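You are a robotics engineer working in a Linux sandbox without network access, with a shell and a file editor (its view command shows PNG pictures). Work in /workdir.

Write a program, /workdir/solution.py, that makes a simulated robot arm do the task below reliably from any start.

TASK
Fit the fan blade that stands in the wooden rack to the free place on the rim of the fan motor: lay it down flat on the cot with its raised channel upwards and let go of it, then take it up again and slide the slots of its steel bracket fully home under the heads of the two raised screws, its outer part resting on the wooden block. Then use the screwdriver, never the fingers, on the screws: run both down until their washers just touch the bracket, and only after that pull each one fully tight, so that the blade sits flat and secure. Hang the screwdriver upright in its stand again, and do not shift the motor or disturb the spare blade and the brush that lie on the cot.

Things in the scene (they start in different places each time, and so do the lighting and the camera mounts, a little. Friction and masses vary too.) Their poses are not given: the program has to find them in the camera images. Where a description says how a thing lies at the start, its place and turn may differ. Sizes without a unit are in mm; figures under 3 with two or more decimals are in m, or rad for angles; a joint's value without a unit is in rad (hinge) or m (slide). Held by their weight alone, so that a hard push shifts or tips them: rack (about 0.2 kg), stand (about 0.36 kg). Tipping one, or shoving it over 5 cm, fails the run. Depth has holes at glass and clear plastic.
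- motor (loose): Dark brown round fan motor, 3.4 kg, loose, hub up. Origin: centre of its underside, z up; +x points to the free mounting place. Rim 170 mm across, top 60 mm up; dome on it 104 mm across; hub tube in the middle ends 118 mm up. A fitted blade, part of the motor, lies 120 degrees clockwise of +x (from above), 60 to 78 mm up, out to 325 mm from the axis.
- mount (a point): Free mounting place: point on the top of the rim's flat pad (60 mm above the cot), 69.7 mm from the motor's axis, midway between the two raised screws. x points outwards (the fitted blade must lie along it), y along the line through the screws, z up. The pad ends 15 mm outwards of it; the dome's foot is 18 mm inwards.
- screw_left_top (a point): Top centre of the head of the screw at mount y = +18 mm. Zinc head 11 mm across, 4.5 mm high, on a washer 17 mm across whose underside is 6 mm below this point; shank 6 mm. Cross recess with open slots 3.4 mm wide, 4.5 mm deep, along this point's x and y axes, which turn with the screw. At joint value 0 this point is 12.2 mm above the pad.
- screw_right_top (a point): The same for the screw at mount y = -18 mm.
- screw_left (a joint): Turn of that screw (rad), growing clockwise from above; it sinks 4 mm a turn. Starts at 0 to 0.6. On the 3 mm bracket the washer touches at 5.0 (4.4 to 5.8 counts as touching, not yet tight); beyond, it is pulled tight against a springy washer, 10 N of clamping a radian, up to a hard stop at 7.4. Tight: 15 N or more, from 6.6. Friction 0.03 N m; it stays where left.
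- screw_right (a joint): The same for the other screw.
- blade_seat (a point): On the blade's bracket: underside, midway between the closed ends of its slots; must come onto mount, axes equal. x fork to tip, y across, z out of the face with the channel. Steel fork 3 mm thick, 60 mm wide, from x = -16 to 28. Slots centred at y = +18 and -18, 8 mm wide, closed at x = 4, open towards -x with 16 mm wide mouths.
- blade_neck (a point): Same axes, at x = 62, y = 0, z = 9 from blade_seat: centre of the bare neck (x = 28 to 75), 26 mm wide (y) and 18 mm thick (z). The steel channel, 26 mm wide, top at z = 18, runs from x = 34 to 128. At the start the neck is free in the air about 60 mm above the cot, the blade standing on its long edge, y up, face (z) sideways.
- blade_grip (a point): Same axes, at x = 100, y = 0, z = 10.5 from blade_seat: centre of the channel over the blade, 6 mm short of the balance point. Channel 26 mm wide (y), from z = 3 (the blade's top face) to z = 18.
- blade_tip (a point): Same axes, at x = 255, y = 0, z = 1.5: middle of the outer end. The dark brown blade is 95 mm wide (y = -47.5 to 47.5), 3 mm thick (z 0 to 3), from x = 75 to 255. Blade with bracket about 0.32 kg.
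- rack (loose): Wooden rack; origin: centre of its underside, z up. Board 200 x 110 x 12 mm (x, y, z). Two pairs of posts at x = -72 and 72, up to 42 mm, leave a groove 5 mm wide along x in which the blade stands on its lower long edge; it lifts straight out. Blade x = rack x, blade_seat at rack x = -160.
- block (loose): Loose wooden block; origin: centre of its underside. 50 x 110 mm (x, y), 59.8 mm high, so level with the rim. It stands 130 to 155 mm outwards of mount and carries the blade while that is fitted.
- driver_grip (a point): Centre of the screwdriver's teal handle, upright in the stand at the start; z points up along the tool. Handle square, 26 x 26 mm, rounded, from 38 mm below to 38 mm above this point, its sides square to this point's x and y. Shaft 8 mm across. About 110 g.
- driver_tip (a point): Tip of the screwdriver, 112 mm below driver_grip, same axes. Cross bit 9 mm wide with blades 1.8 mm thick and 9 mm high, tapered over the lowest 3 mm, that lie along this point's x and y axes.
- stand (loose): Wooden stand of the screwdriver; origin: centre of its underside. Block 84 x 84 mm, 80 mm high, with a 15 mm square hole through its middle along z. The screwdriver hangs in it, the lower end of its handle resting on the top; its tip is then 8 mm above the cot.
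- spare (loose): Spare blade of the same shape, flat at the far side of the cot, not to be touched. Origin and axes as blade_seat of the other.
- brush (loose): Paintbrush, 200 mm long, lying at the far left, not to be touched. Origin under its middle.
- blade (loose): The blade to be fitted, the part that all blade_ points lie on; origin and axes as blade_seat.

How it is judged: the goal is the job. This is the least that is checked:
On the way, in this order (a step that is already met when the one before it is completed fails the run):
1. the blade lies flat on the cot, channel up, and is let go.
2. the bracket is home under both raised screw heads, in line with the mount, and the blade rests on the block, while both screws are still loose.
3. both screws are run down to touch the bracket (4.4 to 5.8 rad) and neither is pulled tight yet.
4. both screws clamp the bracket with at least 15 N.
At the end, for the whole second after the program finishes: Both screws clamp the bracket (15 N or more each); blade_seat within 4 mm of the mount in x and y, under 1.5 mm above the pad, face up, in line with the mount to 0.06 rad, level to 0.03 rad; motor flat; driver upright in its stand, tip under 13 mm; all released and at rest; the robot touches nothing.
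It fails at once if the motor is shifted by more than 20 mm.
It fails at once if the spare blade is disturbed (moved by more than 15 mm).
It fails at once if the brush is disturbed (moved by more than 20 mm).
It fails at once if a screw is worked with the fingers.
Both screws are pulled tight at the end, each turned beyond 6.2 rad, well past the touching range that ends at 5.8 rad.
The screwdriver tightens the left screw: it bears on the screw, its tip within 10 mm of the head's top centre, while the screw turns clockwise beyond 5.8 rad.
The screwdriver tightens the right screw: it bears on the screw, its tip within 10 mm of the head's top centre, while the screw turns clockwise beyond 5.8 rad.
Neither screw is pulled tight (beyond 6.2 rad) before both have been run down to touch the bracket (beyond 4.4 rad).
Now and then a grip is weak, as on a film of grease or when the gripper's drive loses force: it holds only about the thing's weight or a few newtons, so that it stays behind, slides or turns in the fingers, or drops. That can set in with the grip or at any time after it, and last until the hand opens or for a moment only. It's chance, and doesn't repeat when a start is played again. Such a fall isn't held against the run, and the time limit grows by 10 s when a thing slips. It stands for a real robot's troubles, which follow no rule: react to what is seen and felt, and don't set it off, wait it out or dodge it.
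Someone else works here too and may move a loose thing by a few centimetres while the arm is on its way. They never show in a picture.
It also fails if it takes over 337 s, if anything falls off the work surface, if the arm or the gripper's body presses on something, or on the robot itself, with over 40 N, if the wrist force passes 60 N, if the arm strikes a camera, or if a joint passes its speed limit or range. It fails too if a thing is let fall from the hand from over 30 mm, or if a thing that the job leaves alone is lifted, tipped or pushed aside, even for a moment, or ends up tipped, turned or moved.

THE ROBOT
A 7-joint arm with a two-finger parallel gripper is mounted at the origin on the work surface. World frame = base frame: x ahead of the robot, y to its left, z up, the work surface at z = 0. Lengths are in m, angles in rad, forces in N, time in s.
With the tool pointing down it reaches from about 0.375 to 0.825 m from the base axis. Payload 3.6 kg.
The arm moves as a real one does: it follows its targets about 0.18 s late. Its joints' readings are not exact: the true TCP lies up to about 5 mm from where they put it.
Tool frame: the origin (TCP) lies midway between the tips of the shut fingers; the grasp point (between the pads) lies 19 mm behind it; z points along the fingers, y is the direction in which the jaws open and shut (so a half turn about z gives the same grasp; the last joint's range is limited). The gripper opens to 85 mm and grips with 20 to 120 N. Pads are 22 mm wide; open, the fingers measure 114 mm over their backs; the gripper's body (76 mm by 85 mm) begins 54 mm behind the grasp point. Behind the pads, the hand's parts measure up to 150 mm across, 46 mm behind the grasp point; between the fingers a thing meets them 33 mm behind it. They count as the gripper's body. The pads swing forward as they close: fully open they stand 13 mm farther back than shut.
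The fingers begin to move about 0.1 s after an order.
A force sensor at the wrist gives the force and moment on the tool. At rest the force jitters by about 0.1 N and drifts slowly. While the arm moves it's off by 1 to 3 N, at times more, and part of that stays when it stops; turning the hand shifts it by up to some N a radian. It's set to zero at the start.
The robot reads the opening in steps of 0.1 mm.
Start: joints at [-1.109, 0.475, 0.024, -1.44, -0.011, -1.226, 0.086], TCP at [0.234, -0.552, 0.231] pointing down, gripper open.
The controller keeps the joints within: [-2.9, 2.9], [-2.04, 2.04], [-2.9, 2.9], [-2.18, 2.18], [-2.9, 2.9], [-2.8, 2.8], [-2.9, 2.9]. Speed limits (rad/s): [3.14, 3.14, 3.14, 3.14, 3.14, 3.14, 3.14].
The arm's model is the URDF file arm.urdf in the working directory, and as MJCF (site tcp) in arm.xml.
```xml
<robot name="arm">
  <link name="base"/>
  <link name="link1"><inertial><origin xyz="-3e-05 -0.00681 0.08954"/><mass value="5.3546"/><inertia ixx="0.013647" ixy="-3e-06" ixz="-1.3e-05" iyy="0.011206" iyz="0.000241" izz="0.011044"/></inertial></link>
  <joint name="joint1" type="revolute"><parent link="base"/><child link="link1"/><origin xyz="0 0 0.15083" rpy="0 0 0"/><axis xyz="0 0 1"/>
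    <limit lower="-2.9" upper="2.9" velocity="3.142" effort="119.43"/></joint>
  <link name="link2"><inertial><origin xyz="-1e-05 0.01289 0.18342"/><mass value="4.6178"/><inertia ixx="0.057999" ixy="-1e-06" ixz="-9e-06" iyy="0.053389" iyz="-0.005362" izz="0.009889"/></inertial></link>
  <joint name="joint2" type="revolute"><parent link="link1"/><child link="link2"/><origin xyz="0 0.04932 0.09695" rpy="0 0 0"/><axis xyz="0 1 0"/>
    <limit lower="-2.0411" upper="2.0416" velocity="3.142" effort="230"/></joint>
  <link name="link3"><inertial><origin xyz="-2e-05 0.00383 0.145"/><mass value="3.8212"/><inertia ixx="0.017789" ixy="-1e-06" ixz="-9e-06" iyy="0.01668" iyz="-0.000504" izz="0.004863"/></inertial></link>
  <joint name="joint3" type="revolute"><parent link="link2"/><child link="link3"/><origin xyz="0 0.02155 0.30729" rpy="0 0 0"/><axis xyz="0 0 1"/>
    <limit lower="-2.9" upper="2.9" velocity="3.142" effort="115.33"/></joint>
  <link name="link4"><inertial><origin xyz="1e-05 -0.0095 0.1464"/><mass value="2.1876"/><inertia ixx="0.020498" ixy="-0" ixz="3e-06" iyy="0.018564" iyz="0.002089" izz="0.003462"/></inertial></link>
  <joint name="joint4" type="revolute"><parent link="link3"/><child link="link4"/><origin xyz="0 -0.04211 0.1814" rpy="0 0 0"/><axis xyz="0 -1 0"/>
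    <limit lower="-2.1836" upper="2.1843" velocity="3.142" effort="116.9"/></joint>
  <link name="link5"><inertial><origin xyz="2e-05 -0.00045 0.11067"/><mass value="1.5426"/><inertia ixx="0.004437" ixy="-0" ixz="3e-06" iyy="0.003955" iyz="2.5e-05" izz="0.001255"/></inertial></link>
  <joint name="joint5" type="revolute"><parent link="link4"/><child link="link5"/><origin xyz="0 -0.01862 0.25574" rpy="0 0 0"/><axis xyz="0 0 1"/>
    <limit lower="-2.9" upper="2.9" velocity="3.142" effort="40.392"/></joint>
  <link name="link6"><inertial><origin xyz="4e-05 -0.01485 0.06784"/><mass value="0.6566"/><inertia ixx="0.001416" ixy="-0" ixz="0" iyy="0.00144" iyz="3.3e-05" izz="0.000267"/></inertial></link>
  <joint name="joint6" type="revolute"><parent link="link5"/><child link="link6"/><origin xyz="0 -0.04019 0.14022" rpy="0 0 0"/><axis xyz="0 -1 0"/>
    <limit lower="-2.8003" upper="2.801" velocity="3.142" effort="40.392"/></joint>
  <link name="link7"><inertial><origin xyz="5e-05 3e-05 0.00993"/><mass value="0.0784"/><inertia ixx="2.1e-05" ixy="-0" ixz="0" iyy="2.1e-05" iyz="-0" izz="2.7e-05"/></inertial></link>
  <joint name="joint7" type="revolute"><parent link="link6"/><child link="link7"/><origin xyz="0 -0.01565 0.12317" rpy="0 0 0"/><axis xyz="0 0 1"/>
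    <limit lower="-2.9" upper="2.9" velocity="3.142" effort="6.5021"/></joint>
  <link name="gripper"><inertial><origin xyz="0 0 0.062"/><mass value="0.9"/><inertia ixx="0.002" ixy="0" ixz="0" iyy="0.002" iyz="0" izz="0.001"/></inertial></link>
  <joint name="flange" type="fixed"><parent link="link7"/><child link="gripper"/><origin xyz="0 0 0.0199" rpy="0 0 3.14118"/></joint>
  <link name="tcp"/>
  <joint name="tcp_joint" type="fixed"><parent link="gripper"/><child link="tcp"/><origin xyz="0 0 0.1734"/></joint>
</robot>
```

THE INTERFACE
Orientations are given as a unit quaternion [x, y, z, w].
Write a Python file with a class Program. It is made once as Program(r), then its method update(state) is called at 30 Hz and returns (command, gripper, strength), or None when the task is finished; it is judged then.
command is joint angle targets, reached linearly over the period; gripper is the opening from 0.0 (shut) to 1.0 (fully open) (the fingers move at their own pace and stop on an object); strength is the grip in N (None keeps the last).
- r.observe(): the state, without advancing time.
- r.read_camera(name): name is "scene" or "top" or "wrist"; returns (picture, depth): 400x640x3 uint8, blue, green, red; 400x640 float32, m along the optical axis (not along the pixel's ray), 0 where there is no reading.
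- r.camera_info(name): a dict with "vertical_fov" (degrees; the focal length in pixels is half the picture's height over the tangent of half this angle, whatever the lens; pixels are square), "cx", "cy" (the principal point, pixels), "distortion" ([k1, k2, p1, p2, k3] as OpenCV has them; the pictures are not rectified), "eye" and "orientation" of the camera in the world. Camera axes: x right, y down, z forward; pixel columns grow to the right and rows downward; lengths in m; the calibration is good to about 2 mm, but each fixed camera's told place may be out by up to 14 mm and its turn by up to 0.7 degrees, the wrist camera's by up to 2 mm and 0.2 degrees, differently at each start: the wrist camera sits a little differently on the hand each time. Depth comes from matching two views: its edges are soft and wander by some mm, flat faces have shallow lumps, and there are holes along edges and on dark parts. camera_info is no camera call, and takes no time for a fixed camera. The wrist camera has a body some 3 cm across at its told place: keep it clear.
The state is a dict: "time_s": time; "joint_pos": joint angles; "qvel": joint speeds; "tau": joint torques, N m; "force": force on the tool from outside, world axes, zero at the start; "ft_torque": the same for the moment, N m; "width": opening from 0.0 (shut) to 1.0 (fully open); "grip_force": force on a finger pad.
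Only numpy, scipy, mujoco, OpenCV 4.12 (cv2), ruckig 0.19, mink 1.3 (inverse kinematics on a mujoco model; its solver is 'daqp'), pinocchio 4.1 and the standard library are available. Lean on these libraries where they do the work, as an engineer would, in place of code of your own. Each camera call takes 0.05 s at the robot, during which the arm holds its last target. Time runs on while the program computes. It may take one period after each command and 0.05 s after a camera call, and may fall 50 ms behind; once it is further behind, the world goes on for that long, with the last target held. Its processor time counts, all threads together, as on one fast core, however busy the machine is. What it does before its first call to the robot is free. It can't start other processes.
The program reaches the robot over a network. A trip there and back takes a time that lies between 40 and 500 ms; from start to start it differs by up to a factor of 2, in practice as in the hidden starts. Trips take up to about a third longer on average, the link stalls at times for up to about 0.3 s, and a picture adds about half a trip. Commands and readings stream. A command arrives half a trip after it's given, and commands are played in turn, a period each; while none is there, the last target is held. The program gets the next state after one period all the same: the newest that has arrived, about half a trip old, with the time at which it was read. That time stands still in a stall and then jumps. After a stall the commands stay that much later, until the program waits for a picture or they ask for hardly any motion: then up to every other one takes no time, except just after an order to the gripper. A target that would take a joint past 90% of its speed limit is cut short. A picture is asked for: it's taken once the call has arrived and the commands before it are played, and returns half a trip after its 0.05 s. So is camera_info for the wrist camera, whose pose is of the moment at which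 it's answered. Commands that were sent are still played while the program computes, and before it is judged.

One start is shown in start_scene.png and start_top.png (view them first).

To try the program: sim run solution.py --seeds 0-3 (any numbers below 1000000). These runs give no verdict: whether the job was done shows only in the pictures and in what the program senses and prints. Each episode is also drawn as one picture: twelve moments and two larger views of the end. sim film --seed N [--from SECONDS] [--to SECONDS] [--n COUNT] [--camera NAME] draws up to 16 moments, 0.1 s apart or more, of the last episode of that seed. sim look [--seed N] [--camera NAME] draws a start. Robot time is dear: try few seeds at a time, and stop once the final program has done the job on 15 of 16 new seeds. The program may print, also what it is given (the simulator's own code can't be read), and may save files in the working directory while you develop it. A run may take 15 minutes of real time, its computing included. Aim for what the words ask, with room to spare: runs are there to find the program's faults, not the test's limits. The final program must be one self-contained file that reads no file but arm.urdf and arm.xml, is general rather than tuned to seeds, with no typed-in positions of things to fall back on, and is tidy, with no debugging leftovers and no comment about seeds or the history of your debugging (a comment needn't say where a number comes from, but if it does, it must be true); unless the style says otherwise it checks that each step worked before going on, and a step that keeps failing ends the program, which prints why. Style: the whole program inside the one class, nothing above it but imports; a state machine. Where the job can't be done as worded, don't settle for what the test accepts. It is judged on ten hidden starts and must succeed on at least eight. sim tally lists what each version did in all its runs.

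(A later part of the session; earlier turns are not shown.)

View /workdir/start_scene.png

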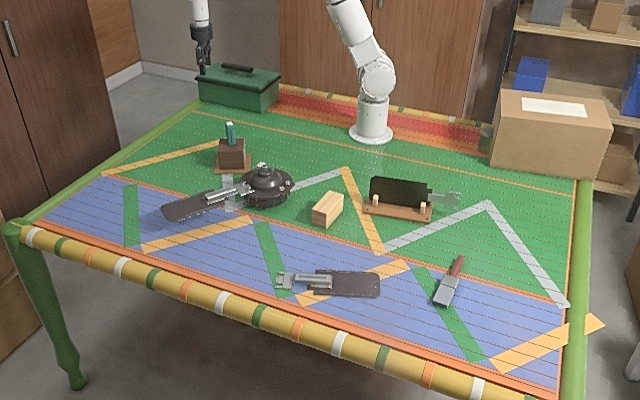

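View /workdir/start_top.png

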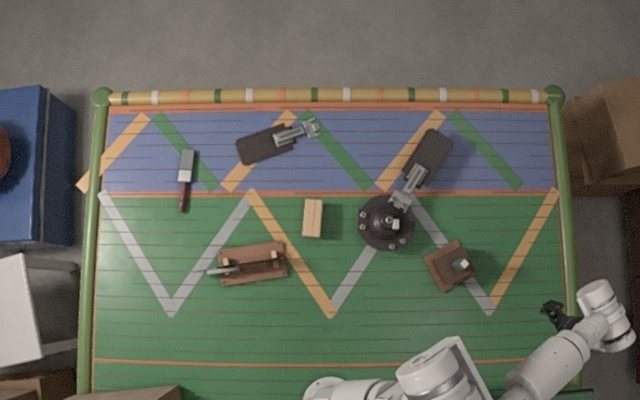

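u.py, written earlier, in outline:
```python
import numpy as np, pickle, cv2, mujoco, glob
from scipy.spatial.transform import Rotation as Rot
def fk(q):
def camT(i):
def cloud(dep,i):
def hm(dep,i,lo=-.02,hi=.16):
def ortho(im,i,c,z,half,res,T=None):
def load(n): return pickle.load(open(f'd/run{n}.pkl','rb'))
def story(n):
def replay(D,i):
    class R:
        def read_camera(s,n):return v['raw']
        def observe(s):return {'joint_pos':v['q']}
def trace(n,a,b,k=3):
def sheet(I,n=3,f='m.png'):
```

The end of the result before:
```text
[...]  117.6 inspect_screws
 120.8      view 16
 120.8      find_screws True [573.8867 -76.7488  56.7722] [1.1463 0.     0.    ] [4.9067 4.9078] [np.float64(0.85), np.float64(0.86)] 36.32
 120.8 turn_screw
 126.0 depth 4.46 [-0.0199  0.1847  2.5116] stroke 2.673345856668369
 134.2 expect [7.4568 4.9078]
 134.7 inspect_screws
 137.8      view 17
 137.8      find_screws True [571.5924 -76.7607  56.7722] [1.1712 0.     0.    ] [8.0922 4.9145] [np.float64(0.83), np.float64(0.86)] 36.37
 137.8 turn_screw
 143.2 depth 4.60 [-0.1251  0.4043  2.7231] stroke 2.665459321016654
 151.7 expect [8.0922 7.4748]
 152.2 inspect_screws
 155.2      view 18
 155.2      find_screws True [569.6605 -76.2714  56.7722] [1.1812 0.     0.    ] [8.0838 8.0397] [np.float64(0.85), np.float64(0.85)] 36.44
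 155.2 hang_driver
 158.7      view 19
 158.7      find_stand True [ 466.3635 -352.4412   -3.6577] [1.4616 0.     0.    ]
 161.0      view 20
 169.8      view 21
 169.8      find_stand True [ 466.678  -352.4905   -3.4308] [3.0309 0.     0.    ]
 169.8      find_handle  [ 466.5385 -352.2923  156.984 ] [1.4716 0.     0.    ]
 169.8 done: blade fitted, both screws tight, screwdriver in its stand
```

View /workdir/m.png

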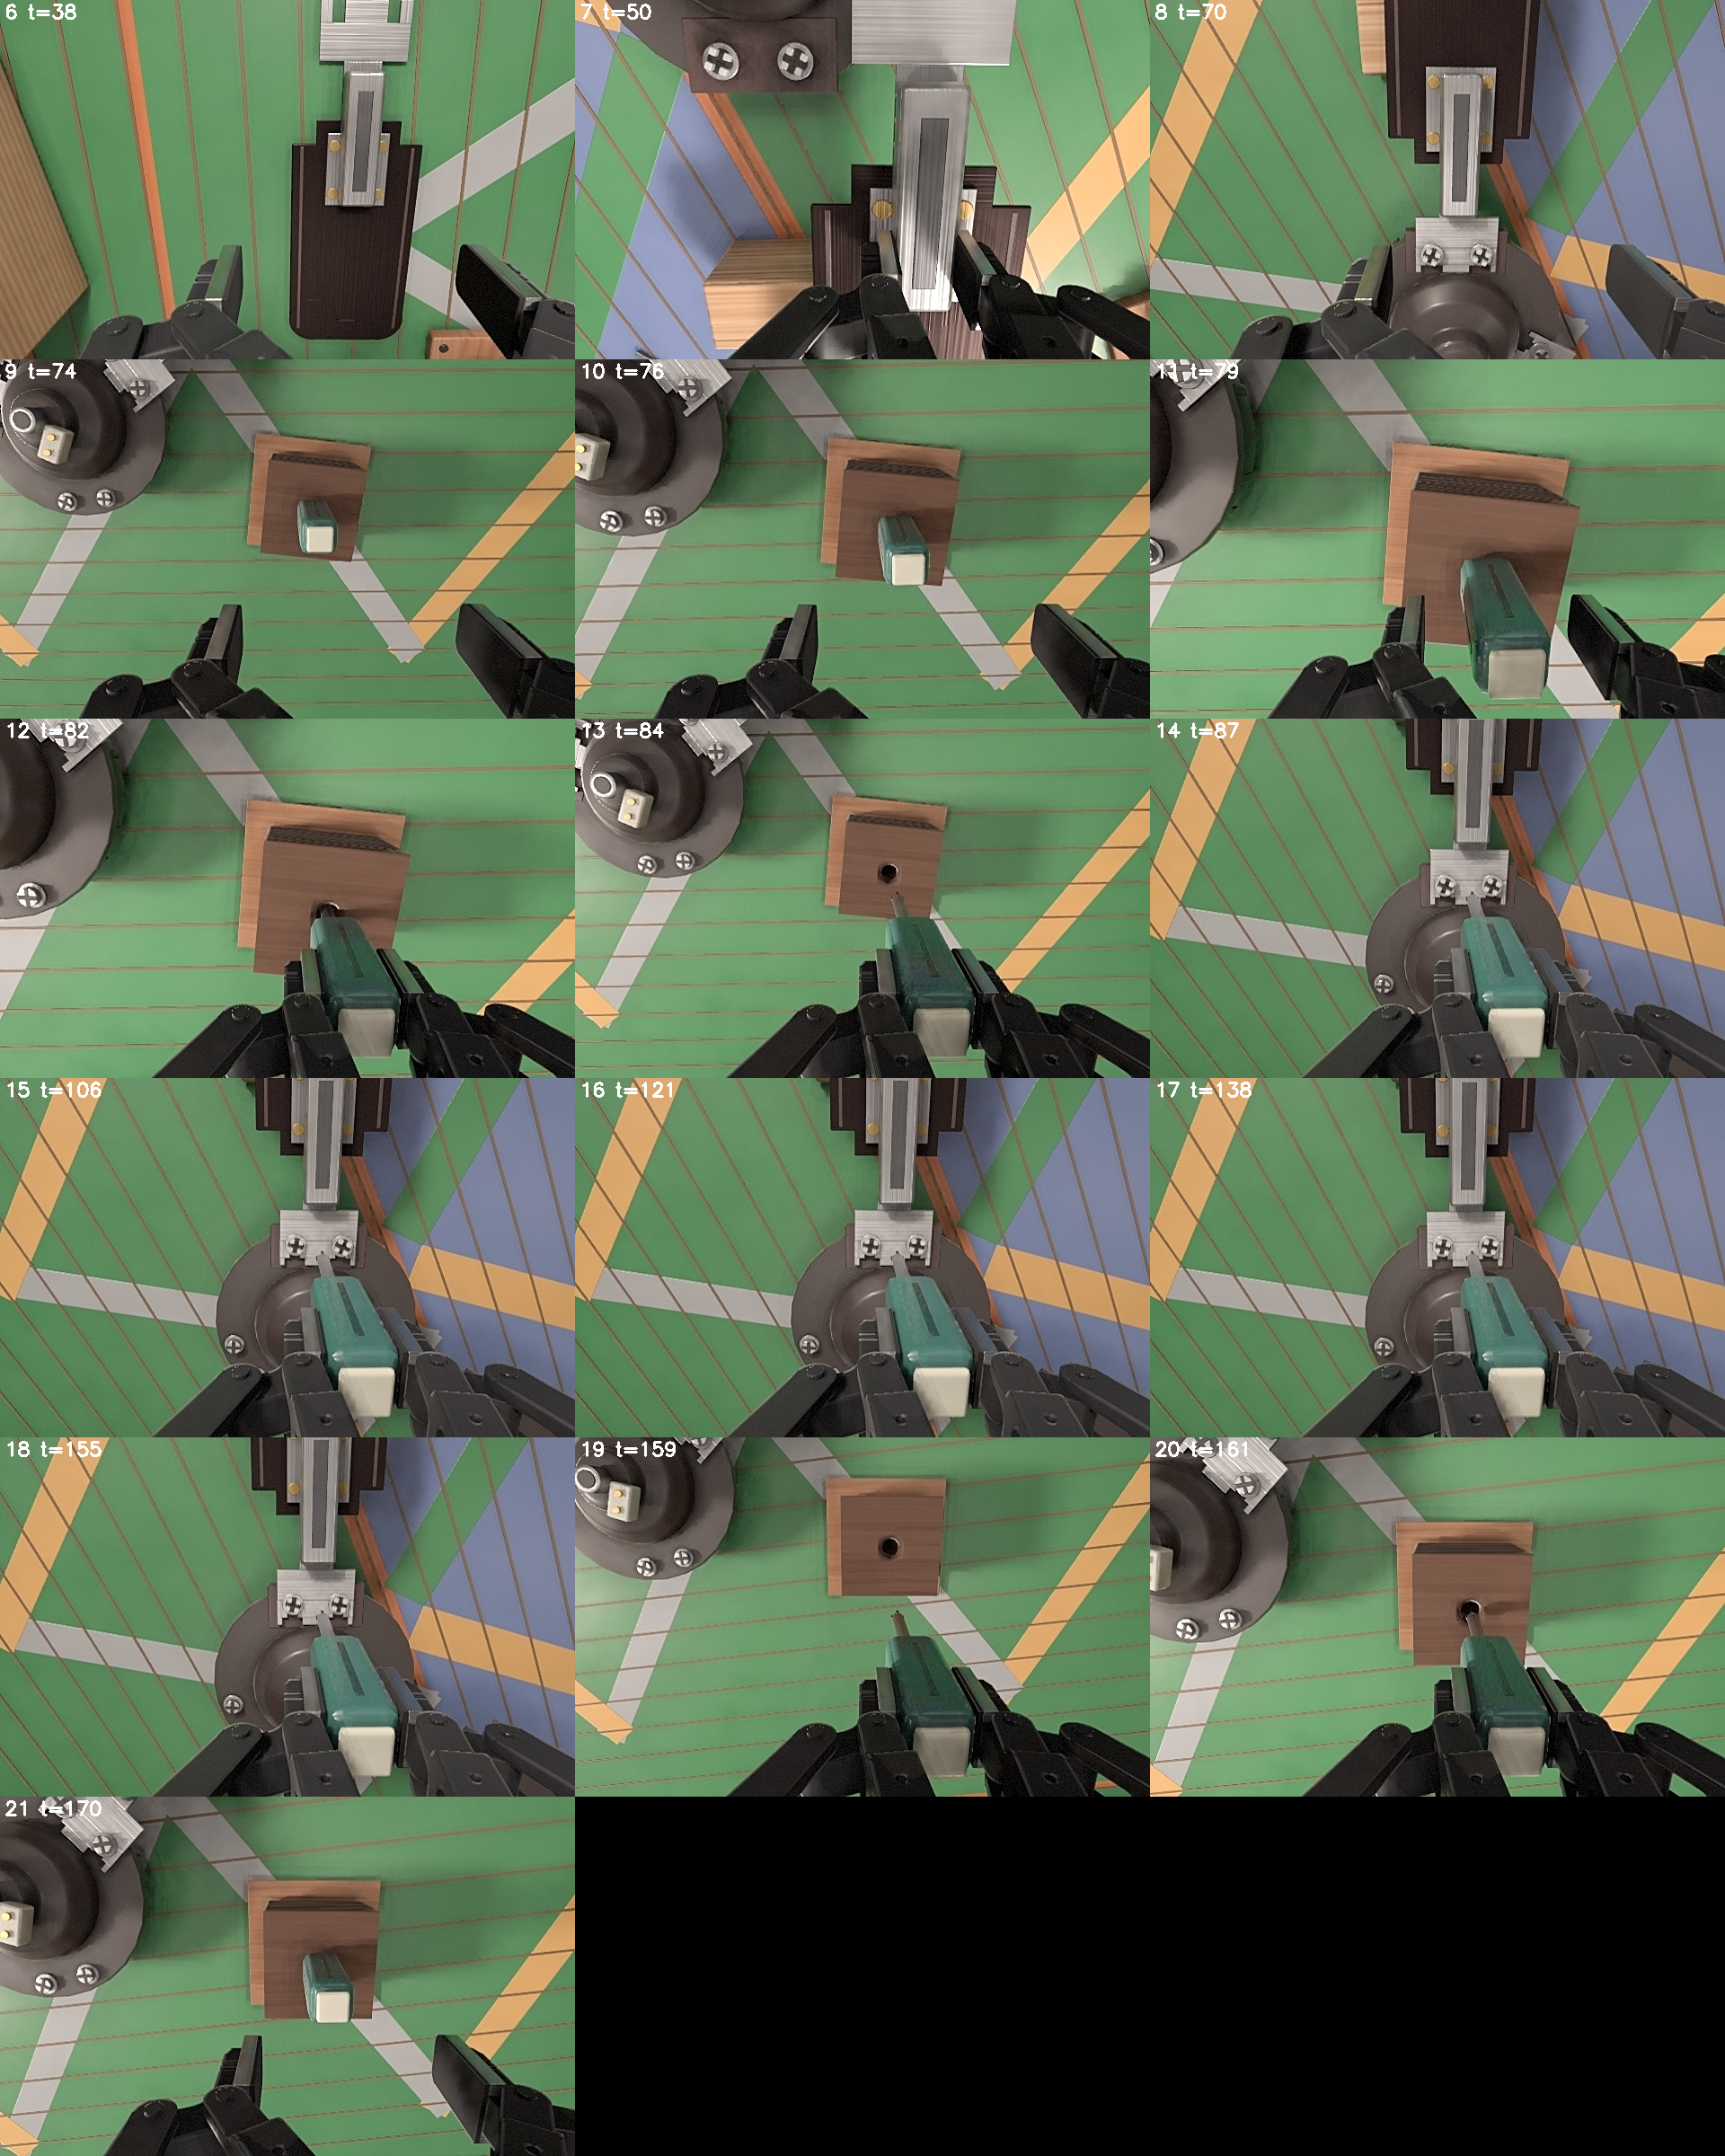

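```bash
cd /workdir; python3 -c "
from u import *
trace(0,96.8,103.6,6);print();trace(0,126,135.6,4);print();trace(0,28,36,8);print();trace(0,53,67,8)"; sim film --seed 0 --from 28.5 --to 36 --n 12 --camera wrist
```

```text
96.83 [557.4 -69.3 171.6] [557.5 -69.2 172.9] q7 -2.345 -2.345 [ -0.3 -11.   -1.1] [-0.38  0.01  0.1 ] 25.3 59
97.03 [557.4 -69.3 171. ] [557.5 -69.2 172.3] q7 -2.345 -2.345 [ -0.3 -11.2  -0.9] [-0.38  0.02  0.1 ] 25.3 59
97.22 [557.4 -69.3 170.4] [557.5 -69.2 172. ] q7 -2.345 -2.345 [ -0.2 -11.    1.5] [-0.37  0.02  0.09] 25.3 59
97.43 [557.4 -69.3 170.4] [557.5 -69.3 171.7] q7 -2.305 -2.345 [ -0.8 -10.7   5.6] [-0.29  0.23  0.08] 25.3 60
97.62 [557.4 -69.3 170.3] [557.6 -69.3 171.5] q7 -2.119 -2.345 [ -1.5 -10.7   8.2] [-0.28  0.38  0.1 ] 25.3 60
97.82 [557.4 -69.3 170.1] [557.6 -69.3 171.4] q7 -1.860 -2.313 [ -1.4 -11.    8.6] [-0.28  0.39  0.09] 25.3 61
98.03 [557.4 -69.3 170. ] [557.8 -69.  171.4] q7 -1.601 -2.146 [ -2.4 -10.6   9.1] [-0.27  0.48  0.1 ] 25.3 61
98.22 [557.4 -69.3 169.8] [557.7 -68.7 171.3] q7 -1.342 -1.916 [ -3.6 -10.    8.6] [-0.28  0.51  0.13] 25.3 61
98.43 [557.4 -69.3 169.7] [557.8 -68.6 171.2] q7 -1.083 -1.649 [ -5.7 -10.5   8.1] [-0.27  0.46  0.15] 25.3 60
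98.63 [557.4 -69.3 169.5] [557.9 -68.6 171. ] q7 -0.823 -1.390 [-5.8 -8.9  9.1] [-0.27  0.47  0.13] 25.3 61
98.83 [557.4 -69.3 169.3] [558.1 -68.6 170.8] q7 -0.564 -1.142 [-6.9 -9.   9. ] [-0.28  0.46  0.13] 25.3 61
99.03 [557.4 -69.3 169.2] [558.1 -68.7 170.7] q7 -0.305 -0.871 [-6.9 -7.1  9.3] [-0.3   0.36  0.12] 25.3 60
99.22 [557.4 -69.3 169. ] [558.2 -68.9 170.6] q7 -0.046 -0.623 [-7.2 -6.1  7.5] [-0.24  0.29  0.1 ] 25.3 60
99.43 [557.4 -69.3 168.9] [558.2 -69.  170.4] q7 0.214 -0.353 [-6.  -4.   8.2] [-0.22  0.27  0.1 ] 25.3 61
99.62 [557.4 -69.3 168.7] [558.2 -69.2 170.2] q7 0.473 -0.105 [-6.1 -3.2  8.9] [-0.16  0.3   0.1 ] 25.3 61
99.83 [557.4 -69.3 168.5] [558.2 -69.3 170. ] q7 0.732 0.165 [-4.4 -1.6  7.9] [-0.16  0.22  0.07] 25.3 61
100.03 [557.4 -69.3 168.4] [558.1 -69.5 169.9] q7 0.991 0.425 [-3.6 -0.8  7. ] [-0.09  0.17  0.06] 25.3 60
100.22 [557.4 -69.3 168.2] [558.1 -69.6 169.7] q7 1.250 0.673 [-3.3  0.1  8.5] [-0.06  0.18  0.05] 25.3 61
100.43 [557.4 -69.3 168.1] [558.  -69.7 169.6] q7 1.510 0.943 [-2.3  0.6  7.1] [-0.04  0.2   0.05] 25.3 60
100.63 [557.4 -69.3 167.9] [557.9 -69.8 169.4] q7 1.769 1.202 [-0.4  0.1  8.4] [-0.06  0.23  0.05] 25.3 61
100.83 [557.4 -69.3 167.7] [557.8 -69.8 169.2] q7 2.028 1.461 [ 1.2 -0.3  7.4] [-0.05  0.21  0.04] 25.3 60
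101.03 [557.4 -69.3 167.6] [557.7 -69.8 169. ] q7 2.284 1.721 [ 1.9 -1.6  8.4] [-0.02  0.32  0.03] 25.3 61
101.23 [557.4 -69.3 167.5] [557.6 -69.7 168.9] q7 2.446 1.980 [ 2.2 -2.6  8.6] [0.   0.35 0.04] 25.3 61
101.42 [557.4 -69.3 167.5] [557.6 -69.6 168.7] q7 2.470 2.213 [ 2.2 -3.3  8.9] [-0.02  0.32  0.04] 25.3 61
101.63 [557.4 -69.3 167.5] [557.5 -69.6 168.6] q7 2.470 2.406 [ 3.3 -4.8  8.6] [-0.06  0.3   0.07] 25.3 61
101.83 [557.4 -69.3 167.5] [557.5 -69.5 168.6] q7 2.459 2.460 [ 3.  -4.9  8.3] [-0.09  0.29  0.06] 25.3 61
102.03 [557.4 -69.3 167.5] [557.5 -69.5 168.6] q7 2.360 2.468 [ 3.2 -4.9  8.1] [-0.07  0.29  0.06] 25.3 61
102.22 [557.4 -69.3 167.6] [557.5 -69.5 168.6] q7 2.291 2.455 [ 3.1 -4.7  8.1] [-0.11  0.29  0.03] 25.3 61
102.43 [557.4 -69.3 169.4] [557.5 -69.6 168.6] q7 2.290 2.376 [ 3.3 -4.5  8.2] [-0.13  0.2   0.01] 25.3 60
102.63 [557.4 -69.3 183.9] [557.7 -69.6 168.6] q7 2.290 2.308 [ 3.7 -4.6  8. ] [-0.17  0.08  0.01] 25.3 60
102.83 [557.4 -69.3 189.6] [557.6 -69.6 168.6] q7 2.290 2.292 [ 4.5 -4.3  7.7] [-0.21 -0.18  0.02] 25.3 60
103.03 [557.6 -69.4 189.6] [555.7 -70.5 177.5] q7 2.250 2.290 [ 3.9 -3.6 -1.2] [-0.17 -0.14  0.02] 25.3 59
103.23 [558.5 -69.8 189.9] [556.8 -70.8 187. ] q7 2.064 2.289 [ 4.6 -4.2 -0.7] [-0.15 -0.15  0.02] 25.3 59
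103.42 [560.  -70.5 190.4] [557.3 -70.  188.9] q7 1.736 2.250 [ 4.8 -4.2 -1.1] [-0.14 -0.15  0.02] 25.3 59

126.03 [557.5 -69.3 167.6] [557.6 -69.4 169. ] q7 -0.992 -0.994 [-6.3 -7.4  2.7] [-0.21  0.24  0.08] 25.3 60
126.15 [557.5 -69.3 167.5] [557.7 -69.4 168.8] q7 -0.954 -0.994 [-6.8 -7.2  5.2] [-0.17  0.36  0.09] 25.3 60
126.27 [557.5 -69.3 167.5] [557.7 -69.3 168.7] q7 -0.847 -0.994 [-7.  -7.1  7.5] [-0.16  0.49  0.08] 25.3 61
126.42 [557.5 -69.3 167.4] [557.7 -69.3 168.6] q7 -0.683 -0.991 [-7.5 -7.   8.3] [-0.16  0.55  0.1 ] 25.3 61
126.56 [557.5 -69.3 167.3] [557.8 -69.3 168.6] q7 -0.511 -0.957 [-7.3 -6.9  8.3] [-0.15  0.53  0.09] 25.3 61
126.67 [557.5 -69.3 167.2] [558.  -69.3 168.6] q7 -0.339 -0.888 [-7.  -6.7  9.2] [-0.14  0.38  0.09] 25.3 61
126.82 [557.5 -69.3 167.1] [558.2 -69.  168.5] q7 -0.166 -0.734 [-7.  -5.3  8.8] [-0.12  0.34  0.1 ] 25.3 61
126.94 [557.5 -69.3 167. ] [558.2 -68.9 168.5] q7 0.006 -0.581 [-7.6 -5.2  9.3] [-0.16  0.38  0.12] 25.3 61
127.09 [557.5 -69.3 166.9] [558.3 -68.9 168.5] q7 0.178 -0.390 [-6.4 -4.5  9.6] [-0.2   0.38  0.13] 25.3 61
127.22 [557.5 -69.3 166.8] [558.3 -69.  168.4] q7 0.350 -0.229 [-6.7 -3.2  9. ] [-0.19  0.39  0.13] 25.3 61
127.34 [557.5 -69.3 166.7] [558.3 -69.2 168.4] q7 0.523 -0.068 [-6.4 -2.9 10.1] [-0.16  0.41  0.12] 25.3 61
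127.49 [557.5 -69.3 166.6] [558.3 -69.3 168.3] q7 0.695 0.126 [-5.9 -2.3 10.9] [-0.16  0.37  0.16] 25.3 61
127.62 [557.5 -69.3 166.5] [558.3 -69.4 168.3] q7 0.867 0.287 [-5.5 -0.8 11.2] [-0.13  0.39  0.16] 25.3 61
127.76 [557.5 -69.3 166.4] [558.2 -69.5 168.2] q7 1.040 0.470 [-5.2 -1.5 11.6] [-0.14  0.39  0.19] 25.3 61
127.88 [557.5 -69.3 166.3] [558.2 -69.6 168.2] q7 1.212 0.632 [-3.5  0.1 11.1] [-0.11  0.35  0.19] 25.3 61
128.02 [557.5 -69.3 166.2] [558.1 -69.7 168.1] q7 1.366 0.804 [-2.5  1.2 11.3] [-0.08  0.4   0.21] 25.3 61
128.15 [557.5 -69.3 166.1] [558.  -69.7 168.1] q7 1.456 0.976 [-3.3 -0.2 11. ] [-0.09  0.42  0.23] 25.3 61
128.29 [557.5 -69.3 166.1] [558.  -69.8 167.9] q7 1.479 1.158 [-2.  -0.4 13. ] [-0.08  0.54  0.26] 25.3 61
128.43 [557.5 -69.3 166.1] [558.  -69.8 167.9] q7 1.479 1.309 [-0.5 -0.3 12.8] [-0.06  0.62  0.25] 25.3 61
128.55 [557.5 -69.3 166.1] [558.1 -69.7 167.9] q7 1.479 1.408 [ 0.8  2.2 11.5] [ 0.4   0.19 -0.02] 25.3 61
128.69 [557.5 -69.3 166.1] [559.2 -68.2 167.9] q7 1.479 1.457 [ 2.1  3.5 12.9] [ 1.24 -0.15  0.02] 25.3 61
128.82 [557.5 -69.3 166.1] [559.3 -68.  167.9] q7 1.479 1.470 [ 2.1  3.3 12.8] [ 1.13 -0.14  0.03] 25.3 61
128.94 [557.5 -69.3 166.1] [559.3 -68.1 167.9] q7 1.480 1.473 [ 2.2  3.4 12.7] [ 1.23 -0.15  0.02] 25.3 61
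129.08 [557.5 -69.3 166.1] [559.3 -68.  167.9] q7 1.487 1.474 [ 2.1  3.6 12.7] [ 1.19 -0.12  0.04] 25.3 61
129.22 [557.5 -69.3 166.1] [559.3 -68.  167.9] q7 1.495 1.475 [ 2.1  3.5 12.8] [ 1.15 -0.13  0.02] 25.3 61
129.35 [557.5 -69.3 166.1] [559.3 -68.  167.9] q7 1.503 1.476 [ 2.1  3.6 12.7] [ 1.16 -0.13  0.04] 25.3 61
129.49 [557.5 -69.3 166.1] [559.3 -68.  167.9] q7 1.511 1.481 [ 2.1  3.5 12.7] [ 1.19 -0.11  0.04] 25.3 61
129.62 [557.5 -69.3 166.1] [559.3 -68.  167.9] q7 1.519 1.488 [ 2.3  3.5 12.8] [ 1.17 -0.11  0.03] 25.3 61
129.75 [557.5 -69.3 166.1] [559.3 -68.  167.9] q7 1.527 1.495 [ 2.1  3.4 12.7] [ 1.17 -0.1   0.04] 25.3 61
129.88 [557.5 -69.3 166.1] [559.3 -68.  167.9] q7 1.535 1.503 [ 2.3  3.1 12.7] [ 1.15 -0.11  0.03] 25.3 61
130.03 [557.5 -69.3 166.1] [559.3 -68.  167.9] q7 1.543 1.512 [ 2.1  3.2 12.5] [ 1.16 -0.13  0.04] 25.3 61
130.16 [557.5 -69.3 166.1] [559.3 -68.  167.9] q7 1.551 1.520 [ 2.1  3.4 12.9] [ 1.17 -0.12  0.04] 25.3 61
130.29 [557.5 -69.3 166.1] [559.3 -68.  167.9] q7 1.559 1.528 [ 2.2  3.2 12.7] [ 1.18 -0.12  0.05] 25.3 61
130.42 [557.5 -69.3 166.1] [559.3 -68.  167.9] q7 1.567 1.535 [ 2.   3.3 12.7] [ 1.17 -0.12  0.06] 25.3 61
130.55 [557.5 -69.3 166. ] [559.3 -68.  167.9] q7 1.575 1.543 [ 2.2  3.2 12.6] [ 1.16 -0.14  0.06] 25.3 61
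130.68 [557.5 -69.3 166. ] [559.3 -68.  167.9] q7 1.583 1.551 [ 2.1  3.  12.6] [ 1.18 -0.12  0.07] 25.3 61
130.82 [557.5 -69.3 166. ] [559.3 -68.  167.9] q7 1.591 1.559 [ 2.5  3.2 12.9] [ 1.17 -0.13  0.07] 25.3 61
130.96 [557.5 -69.3 166. ] [559.3 -68.  167.9] q7 1.599 1.567 [ 2.3  3.2 12.8] [ 1.17 -0.13  0.07] 25.3 61
131.07 [557.5 -69.3 166. ] [559.3 -68.  167.9] q7 1.607 1.574 [ 2.4  3.2 12.5] [ 1.17 -0.14  0.06] 25.3 61
131.22 [557.5 -69.3 166. ] [559.3 -68.  167.9] q7 1.615 1.583 [ 2.6  3.1 12.8] [ 1.17 -0.12  0.08] 25.3 61
131.36 [557.5 -69.3 166. ] [559.3 -68.  167.9] q7 1.623 1.591 [ 2.3  3.2 12.9] [ 1.18 -0.14  0.08] 25.3 61
131.49 [557.5 -69.3 166. ] [559.2 -68.  167.9] q7 1.630 1.599 [ 2.5  3.  12.8] [ 1.17 -0.15  0.08] 25.3 61
131.62 [557.5 -69.3 166. ] [559.2 -68.  167.8] q7 1.638 1.607 [ 2.5  3.1 11.7] [ 1.11 -0.18  0.08] 25.3 61
131.76 [557.5 -69.3 166. ] [559.2 -68.  167.8] q7 1.646 1.615 [ 2.9  3.1 11.6] [ 1.13 -0.14  0.09] 25.3 61
131.89 [557.5 -69.3 166. ] [559.2 -68.  167.8] q7 1.654 1.623 [ 2.7  2.9 11.9] [ 1.14 -0.13  0.1 ] 25.3 61
132.02 [557.5 -69.3 166. ] [559.2 -68.  167.8] q7 1.662 1.630 [ 2.8  3.1 12. ] [ 1.14 -0.12  0.1 ] 25.3 61
132.14 [557.5 -69.3 166. ] [559.2 -68.  167.8] q7 1.670 1.638 [ 2.7  3.  12. ] [ 1.14 -0.13  0.11] 25.3 61
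132.28 [557.5 -69.3 166. ] [559.2 -68.  167.8] q7 1.678 1.646 [ 2.5  3.1 12. ] [ 1.13 -0.14  0.11] 25.3 61
132.42 [557.5 -69.3 166. ] [559.2 -68.  167.8] q7 1.686 1.654 [ 2.9  2.8 11.8] [ 1.14 -0.15  0.11] 25.3 61
132.56 [557.5 -69.3 166. ] [559.2 -68.  167.8] q7 1.694 1.663 [ 3.   2.9 11.7] [ 1.16 -0.13  0.1 ] 25.3 61
132.69 [557.5 -69.3 166. ] [559.2 -68.  167.8] q7 1.702 1.671 [ 2.9  2.6 12. ] [ 1.13 -0.15  0.13] 25.3 61
132.82 [557.5 -69.3 166. ] [559.2 -68.  167.8] q7 1.710 1.679 [ 2.8  2.9 11.6] [ 1.16 -0.13  0.1 ] 25.3 61
132.95 [557.5 -69.3 166. ] [559.2 -68.  167.8] q7 1.718 1.686 [ 2.8  3.1 11.2] [ 1.18 -0.14  0.12] 25.3 61
133.08 [557.5 -69.3 165.9] [559.2 -68.  167.8] q7 1.726 1.694 [ 2.9  2.9 11.1] [ 1.19 -0.13  0.11] 25.3 61
133.22 [557.5 -69.3 165.9] [559.2 -68.  167.8] q7 1.734 1.703 [ 2.9  2.9 11.2] [ 1.18 -0.14  0.14] 25.3 61
133.35 [557.5 -69.3 165.9] [559.2 -68.  167.8] q7 1.736 1.710 [ 3.2  2.8 11.2] [ 1.17 -0.15  0.13] 25.3 61
133.49 [557.5 -69.3 165.9] [559.2 -68.  167.8] q7 1.736 1.719 [ 3.2  2.8 11. ] [ 1.18 -0.14  0.13] 25.3 61
133.62 [557.5 -69.3 165.9] [559.2 -68.  167.8] q7 1.735 1.726 [ 3.   2.5 10.9] [ 1.17 -0.16  0.12] 25.3 61
133.76 [557.5 -69.3 166. ] [559.2 -68.  167.8] q7 1.702 1.729 [ 3.   2.7 11.1] [ 1.17 -0.15  0.13] 25.3 61
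133.89 [557.5 -69.3 166. ] [559.2 -68.  167.8] q7 1.626 1.730 [ 3.1  2.6 11. ] [ 1.17 -0.16  0.14] 25.3 61
134.02 [557.5 -69.3 166.1] [559.2 -68.  167.8] q7 1.567 1.728 [ 3.   2.9 11. ] [ 1.17 -0.16  0.13] 25.3 61
134.16 [557.5 -69.3 166.1] [559.2 -68.  167.8] q7 1.556 1.695 [ 3.2  2.9 10.2] [ 1.16 -0.18  0.12] 25.3 61
134.29 [557.5 -69.3 167.9] [559.3 -68.  167.8] q7 1.556 1.635 [ 3.2  3.3 11.4] [ 1.12 -0.17  0.1 ] 25.3 61
134.43 [557.5 -69.3 177.1] [559.3 -68.  167.8] q7 1.556 1.583 [ 2.1  2.8 11.4] [ 1.08 -0.16  0.06] 25.3 61
134.55 [557.5 -69.3 186.2] [559.3 -68.  167.8] q7 1.556 1.561 [ 2.4  2.9 11.5] [ 1.08 -0.16  0.06] 25.3 61
134.69 [557.5 -69.3 188.1] [559.3 -68.  167.8] q7 1.556 1.554 [ 2.9  3.2 11.4] [ 1.08 -0.19  0.05] 25.3 61
134.76 [557.6 -69.4 188.1] [558.9 -67.9 168.2] q7 1.544 1.553 [ 7.   1.9 -1. ] [ 0.78 -1.5   0.04] 25.3 59
134.96 [558.  -69.6 188.3] [555.4 -69.7 178.9] q7 1.473 1.556 [ 2.4 -0.7 -1. ] [-0.01 -0.07  0.01] 25.3 60
135.08 [558.8 -69.9 188.6] [556.3 -70.7 184.4] q7 1.333 1.556 [ 2.4 -0.9 -0.9] [-0.04 -0.09  0.01] 25.3 60
135.22 [560.  -70.5 189.1] [556.8 -70.7 186.6] q7 1.126 1.548 [ 2.3 -0.7 -1. ] [-0.04 -0.07 -0.01] 25.3 60
135.36 [561.5 -71.1 189.6] [557.3 -70.3 187.5] q7 0.889 1.500 [ 2.3 -0.7 -0.8] [-0.01 -0.07  0.01] 25.3 60
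135.49 [562.9 -71.8 190.2] [558.1 -70.3 188.3] q7 0.652 1.394 [ 1.  -0.8 -0.9] [-0.01 -0.04  0.02] 25.3 60

28.13 [255.4 539.6  42.9] [255.2 539.4  44.4] q7 -0.879 -0.878 [ -3.5 -10.   -0.6] [-0.15 -1.1   0.36] 1.3 66
28.39 [255.4 539.6  41.8] [255.2 539.3  43.4] q7 -0.880 -0.879 [ -3.4 -10.1  -0.6] [-0.15 -1.08  0.34] 1.3 66
28.42 [255.4 539.6  41.5] [255.2 539.3  43.3] q7 -0.880 -0.879 [ -3.6 -10.1  -0.4] [-0.13 -1.09  0.34] 1.3 66
28.93 [255.4 539.6  40.5] [255.1 539.3  41.9] q7 -0.881 -0.880 [ -3.2 -10.2  -0.5] [-0.14 -1.08  0.35] 1.3 66
29.19 [255.4 539.6  39.4] [255.3 539.3  41. ] q7 -0.882 -0.881 [ -3.4 -10.3  -0.5] [-0.13 -1.08  0.34] 1.3 66
29.47 [254.6 539.6  40.1] [255.4 539.5  40.3] q7 -0.882 -0.882 [ -3.  -10.3   2. ] [-0.15 -0.59  0.42] 1.3 66
29.73 [251.2 539.7  45.2] [255.9 539.4  39.6] q7 -0.879 -0.882 [-3.1 -9.9  4.7] [-0.1   0.07  0.34] 1.3 66
30.00 [247.4 539.8  50.2] [255.  538.9  39. ] q7 -0.876 -0.881 [ -2.7 -10.5   0.2] [-0.14 -0.75  0.37] 13.7 1
30.15 [242.8 539.9  54.5] [252.5 538.8  42.7] q7 -0.874 -0.879 [ -3.8 -10.2   1. ] [-0.12 -0.69  0.33] 21.0 1
30.53 [237.4 540.1  58.4] [246.5 540.1  50.4] q7 -0.873 -0.876 [ -2.9 -10.3   1.5] [-0.12 -0.67  0.37] 32.4 1
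30.80 [231.4 540.2  61.9] [243.3 540.   53.8] q7 -0.872 -0.875 [ -3.3 -10.1   1. ] [-0.11 -0.68  0.34] 44.5 1
31.06 [224.8 540.4  65. ] [238.5 540.1  57.7] q7 -0.871 -0.873 [ -3.7 -10.2   1. ] [-0.11 -0.64  0.36] 56.6 1
31.32 [222.4 540.5  66.6] [232.6 540.2  61.3] q7 -0.871 -0.872 [ -3.5 -10.3   1. ] [-0.12 -0.62  0.35] 68.9 1
31.58 [224.5 540.4  63.1] [226.3 540.4  64.3] q7 -0.873 -0.872 [ -4.2 -10.4   1.1] [-0.13 -0.6   0.38] 80.8 1
31.82 [227.8 540.3  57.1] [222.1 540.8  66.6] q7 -0.877 -0.871 [ -2.7 -10.1   1.6] [-0.12 -0.63  0.36] 85.1 1
32.12 [230.6 540.2  50.7] [221.7 541.   66.3] q7 -0.882 -0.872 [ -3.3 -10.4   2. ] [-0.15 -0.61  0.39] 85.1 1
32.40 [233.  540.2  44.1] [225.2 541.1  59. ] q7 -0.887 -0.877 [-3.7 -9.9  1.1] [-0.11 -0.59  0.36] 85.1 1
32.66 [234.7 540.1  38.3] [229.7 540.4  52. ] q7 -0.891 -0.881 [ -3.4 -10.4   1. ] [-0.13 -0.59  0.35] 85.1 1
32.93 [235.1 540.1  36.5] [232.7 540.2  45.2] q7 -0.892 -0.886 [ -3.7 -10.5   1.1] [-0.13 -0.58  0.35] 85.1 1
33.19 [238.5 540.   36.5] [234.4 540.1  39.4] q7 -0.891 -0.890 [ -3.2 -10.    1.3] [-0.12 -0.59  0.35] 85.1 1
33.44 [243.8 539.9  36.5] [235.2 540.2  36.8] q7 -0.889 -0.892 [ -3.6 -10.1   1.3] [-0.13 -0.57  0.36] 85.1 1
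33.72 [249.1 539.8  36.5] [239.6 540.3  36.3] q7 -0.887 -0.891 [ -3.6 -10.1   1. ] [-0.12 -0.59  0.34] 85.1 1
33.99 [254.4 539.6  36.5] [244.9 539.9  36.5] q7 -0.885 -0.889 [ -3.6 -10.4   1.2] [-0.11 -0.6   0.34] 85.1 1
34.27 [259.7 539.5  36.5] [250.3 539.7  36.5] q7 -0.882 -0.886 [ -3.6 -10.4   1.1] [-0.12 -0.59  0.36] 85.1 1
34.53 [265.  539.3  36.5] [255.5 539.6  36.5] q7 -0.880 -0.884 [ -4.  -10.    1.2] [-0.12 -0.58  0.35] 85.1 1
34.77 [267.1 539.3  36.5] [260.3 539.5  36.5] q7 -0.879 -0.882 [-3.4 -9.9  1.4] [-0.12 -0.58  0.34] 85.1 1
35.06 [267.1 539.3  36.8] [265.8 539.3  36.5] q7 -0.879 -0.880 [ -3.6 -10.2   0.9] [-0.12 -0.59  0.35] 85.1 1
35.33 [267.1 539.3  62.2] [267.2 539.2  36.6] q7 -0.858 -0.879 [ -3.7 -10.2   1.1] [-0.13 -0.6   0.36] 85.1 1
35.60 [267.1 539.3 111.8] [266.8 538.3  40.3] q7 -0.813 -0.873 [ -3.9 -10.4  -0.1] [-0.14 -0.65  0.38] 85.1 1
35.87 [267.1 539.3 126.5] [267.7 539.8  83.1] q7 -0.798 -0.837 [-3.4 -9.6  1. ] [-0.13 -0.63  0.35] 85.1 1

53.11 [629.3  44.1  66.2] [629.3  44.   67.9] q7 2.137 2.137 [ 3.6 -2.4 -3.4] [-0.08 -0.12  0.01] 23.9 72
53.38 [629.3  44.1  65.2] [629.3  44.1  66.9] q7 2.137 2.137 [ 3.7 -2.4 -3.6] [-0.1  -0.12  0.  ] 23.9 72
53.62 [629.3  44.1  64.1] [629.3  44.   65.9] q7 2.137 2.137 [ 3.8 -2.4 -3.4] [-0.09 -0.12  0.03] 23.9 72
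53.90 [629.3  44.1  63. ] [629.3  44.   64.8] q7 2.137 2.137 [ 3.7 -2.6 -3.3] [-0.09 -0.12 -0.  ] 23.9 72
54.17 [629.3  44.1  62. ] [629.3  44.1  63.8] q7 2.137 2.137 [ 3.6 -2.7 -3.4] [-0.1  -0.13 -0.  ] 23.9 72
54.42 [629.3  44.1  61.4] [629.3  44.   63. ] q7 2.137 2.137 [ 4.  -2.2 -0.6] [-0.05 -0.06  0.01] 23.9 72
54.71 [629.9  45.6  68.4] [629.5  44.1  62.9] q7 2.139 2.136 [ 1.4 -2.2  9. ] [-0.02  0.58  0.01] 23.9 73
54.97 [630.1  45.9  70. ] [629.5  44.1  62.9] q7 2.139 2.136 [ 4.5 -2.2  7.1] [-0.02 -0.04  0.02] 23.9 73
55.22 [630.1  45.9  70. ] [627.1  43.9  64.2] q7 2.139 2.139 [ 3.9 -2.5 -4. ] [-0.09 -0.12 -0.  ] 23.9 72
55.51 [630.1  45.9  70. ] [629.3  45.4  68.9] q7 2.139 2.139 [ 3.8 -2.6 -3.4] [-0.09 -0.13  0.01] 23.9 72
55.77 [630.1  45.9  69.8] [629.9  45.8  69.9] q7 2.139 2.139 [ 3.7 -2.5 -3.6] [-0.1  -0.13  0.  ] 23.9 72
56.04 [629.9  45.5  67.3] [630.   45.9  70. ] q7 2.139 2.140 [ 3.8 -2.6 -3.5] [-0.1  -0.12 -0.  ] 23.9 72
56.30 [629.7  45.   64.8] [630.2  46.   70. ] q7 2.138 2.139 [ 3.4 -2.7 -4.1] [-0.1 -0.1  0. ] 23.9 72
56.58 [629.7  45.   64.5] [632.1  46.3  69.9] q7 2.138 2.139 [ 4.2 -2.7 -3. ] [-0.1  -0.15 -0.  ] 23.9 72
56.83 [629.7  45.   64.5] [630.3  46.   65.9] q7 2.138 2.138 [ 3.7 -2.6 -3.3] [-0.07 -0.12  0.01] 23.9 72
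57.11 [629.7  45.   64.5] [629.8  45.2  64.8] q7 2.138 2.138 [ 3.7 -2.5 -3.5] [-0.09 -0.14 -0.  ] 23.9 72
57.36 [628.7  42.8  64.5] [629.7  45.   64.6] q7 2.135 2.138 [ 3.8 -2.5 -3.5] [-0.08 -0.12  0.  ] 23.9 72
57.64 [628.4  42.3  64.5] [629.1  44.2  64.1] q7 2.134 2.137 [ 3.8 -2.3 -3.4] [-0.1  -0.12  0.01] 23.9 72
57.91 [628.4  42.3  64.5] [628.1  42.3  63.2] q7 2.134 2.134 [ 3.8 -2.4 -3.5] [-0.07 -0.12  0.01] 23.9 72
58.17 [628.4  42.3  64.5] [628.   42.1  63.1] q7 2.134 2.134 [ 3.7 -2.3 -3.3] [-0.1  -0.13  0.01] 23.9 72
58.44 [628.4  42.3  64.5] [628.2  42.2  63.8] q7 2.134 2.134 [ 3.9 -2.4 -3.3] [-0.09 -0.14  0.01] 23.9 72
58.70 [628.4  42.3  64.5] [628.4  42.2  64.4] q7 2.134 2.134 [ 3.7 -2.3 -3.5] [-0.09 -0.13 -0.  ] 23.9 72
58.98 [627.9  41.1  64.5] [628.4  42.2  64.5] q7 2.132 2.134 [ 3.8 -2.2 -3.5] [-0.09 -0.13 -0.01] 23.9 72
59.24 [627.   39.2  64.5] [628.4  42.2  64.6] q7 2.129 2.133 [ 3.9 -2.1 -3.5] [-0.08 -0.14 -0.01] 23.9 72
59.50 [626.2  37.2  64.5] [627.5  40.9  64.5] q7 2.127 2.131 [ 3.7 -2.5 -3.4] [-0.09 -0.13  0.  ] 23.9 72
59.77 [625.3  35.3  64.5] [626.7  38.5  64.5] q7 2.124 2.128 [ 3.8 -2.2 -3.6] [-0.08 -0.14 -0.  ] 23.9 72
60.04 [624.4  33.4  64.5] [625.8  36.4  64.6] q7 2.121 2.125 [ 3.9 -2.3 -3.7] [-0.08 -0.14  0.  ] 23.9 72
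60.31 [623.6  31.4  64.5] [625.   34.4  64.6] q7 2.118 2.123 [ 3.9 -2.3 -3.6] [-0.08 -0.13  0.01] 23.9 72
60.58 [622.7  29.5  64.5] [624.1  32.7  64.5] q7 2.115 2.120 [ 3.8 -2.4 -3.7] [-0.08 -0.14  0.01] 23.9 72
60.84 [621.8  27.6  64.5] [623.2  30.7  64.5] q7 2.112 2.117 [ 4.1 -2.4 -3.4] [-0.09 -0.13 -0.  ] 23.9 72
61.11 [620.9  25.6  64.5] [622.4  28.8  64.5] q7 2.109 2.114 [ 3.7 -2.5 -3.6] [-0.08 -0.12  0.01] 23.9 72
61.38 [620.1  23.7  64.5] [621.5  26.9  64.5] q7 2.106 2.111 [ 3.7 -2.3 -3.2] [-0.08 -0.13  0.01] 23.9 72
61.64 [619.2  21.7  64.5] [620.6  24.9  64.5] q7 2.103 2.108 [ 3.8 -2.4 -3.6] [-0.07 -0.13  0.01] 23.9 72
61.88 [618.8  20.9  64.5] [619.8  23.2  64.5] q7 2.102 2.105 [ 3.8 -2.2 -3.6] [-0.08 -0.13  0.01] 23.9 72
62.17 [618.5  20.2  64.5] [619.1  21.5  64.5] q7 2.101 2.103 [ 3.9 -2.4 -3.4] [-0.09 -0.12 -0.  ] 23.9 72
62.44 [618.2  19.5  64.5] [618.7  20.7  64.5] q7 2.100 2.101 [ 3.9 -2.2 -3.3] [-0.1  -0.12 -0.01] 23.9 72
62.70 [617.8  18.7  64.5] [618.4  20.   64.5] q7 2.099 2.100 [ 3.9 -2.3 -3.5] [-0.09 -0.13  0.02] 23.9 72
62.98 [617.5  18.   64.5] [618.   19.2  64.5] q7 2.098 2.099 [ 3.7 -2.3 -3.5] [-0.09 -0.12  0.01] 23.9 72
63.23 [617.2  17.3  64.5] [617.7  18.5  64.5] q7 2.096 2.098 [ 3.8 -2.4 -3.5] [-0.09 -0.1   0.01] 23.9 72
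63.51 [616.9  16.6  64.5] [617.6  18.1  64.6] q7 2.095 2.096 [ 3.9 -2.1 -3.4] [-0.05 -0.14  0.02] 23.9 72
63.77 [616.5  15.8  64.5] [617.2  18.3  64.5] q7 2.094 2.096 [ 3.9 -2.4 -3.5] [-0.06 -0.16 -0.01] 23.9 72
64.03 [616.2  15.1  64.5] [616.8  18.4  64.5] q7 2.093 2.095 [ 3.9 -2.1 -3.4] [-0.05 -0.15  0.02] 23.9 72
64.30 [615.9  14.5  64.5] [617.8  17.4  64.8] q7 2.092 2.096 [ 5.4  2.6 -3.3] [ 0.88 -0.47  0.02] 23.9 72
64.57 [615.9  14.5  64.5] [617.4  16.8  64.8] q7 2.092 2.092 [ 6.2  3.4 -3.3] [ 0.99 -0.64  0.04] 23.9 72
64.83 [615.9  14.5  64.4] [617.2  16.4  64.9] q7 2.092 2.091 [ 6.5  3.1 -3.4] [ 0.99 -0.67  0.03] 23.9 72
65.11 [615.9  14.5  63.1] [617.2  16.4  64.9] q7 2.092 2.091 [ 6.5  3.  -3.5] [ 0.99 -0.65  0.04] 23.9 72
65.38 [615.9  14.5  63. ] [617.3  16.3  64.7] q7 2.092 2.091 [ 6.1  3.1 -3. ] [ 0.95 -0.56  0.02] 23.9 72
65.57 [615.9  14.5  63. ] [617.3  16.3  64.6] q7 2.092 2.092 [ 5.9  2.9 -2.6] [ 0.9  -0.52  0.01] 23.9 72
65.89 [615.9  14.5  63. ] [617.4  16.3  64.5] q7 2.092 2.092 [ 6.   2.8 -2.6] [ 0.88 -0.51  0.02] 23.9 72
66.17 [615.9  14.5  63.1] [616.8  13.   64.4] q7 2.092 2.092 [ 3.5 -2.5  0.1] [-0.08 -0.13  0.02] 49.4 0
66.43 [615.9  14.5  81. ] [616.6   9.9  64.4] q7 2.092 2.092 [ 3.8 -2.5  0.2] [-0.09 -0.14  0.01] 50.0 0
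66.71 [615.9  14.5 111.1] [615.8   9.3  64.4] q7 2.092 2.092 [ 4.1 -2.6  0.5] [-0.07 -0.14  0.01] 50.0 0
66.97 [615.9  14.3 113.2] [613.4  12.   82.9] q7 2.080 2.092 [ 4.1 -2.1 -0.6] [-0.08 -0.14 -0.01] 50.0 0
picture: /workdir/pics/part_1_0.png
```

View /workdir/pics/part_1_0.png

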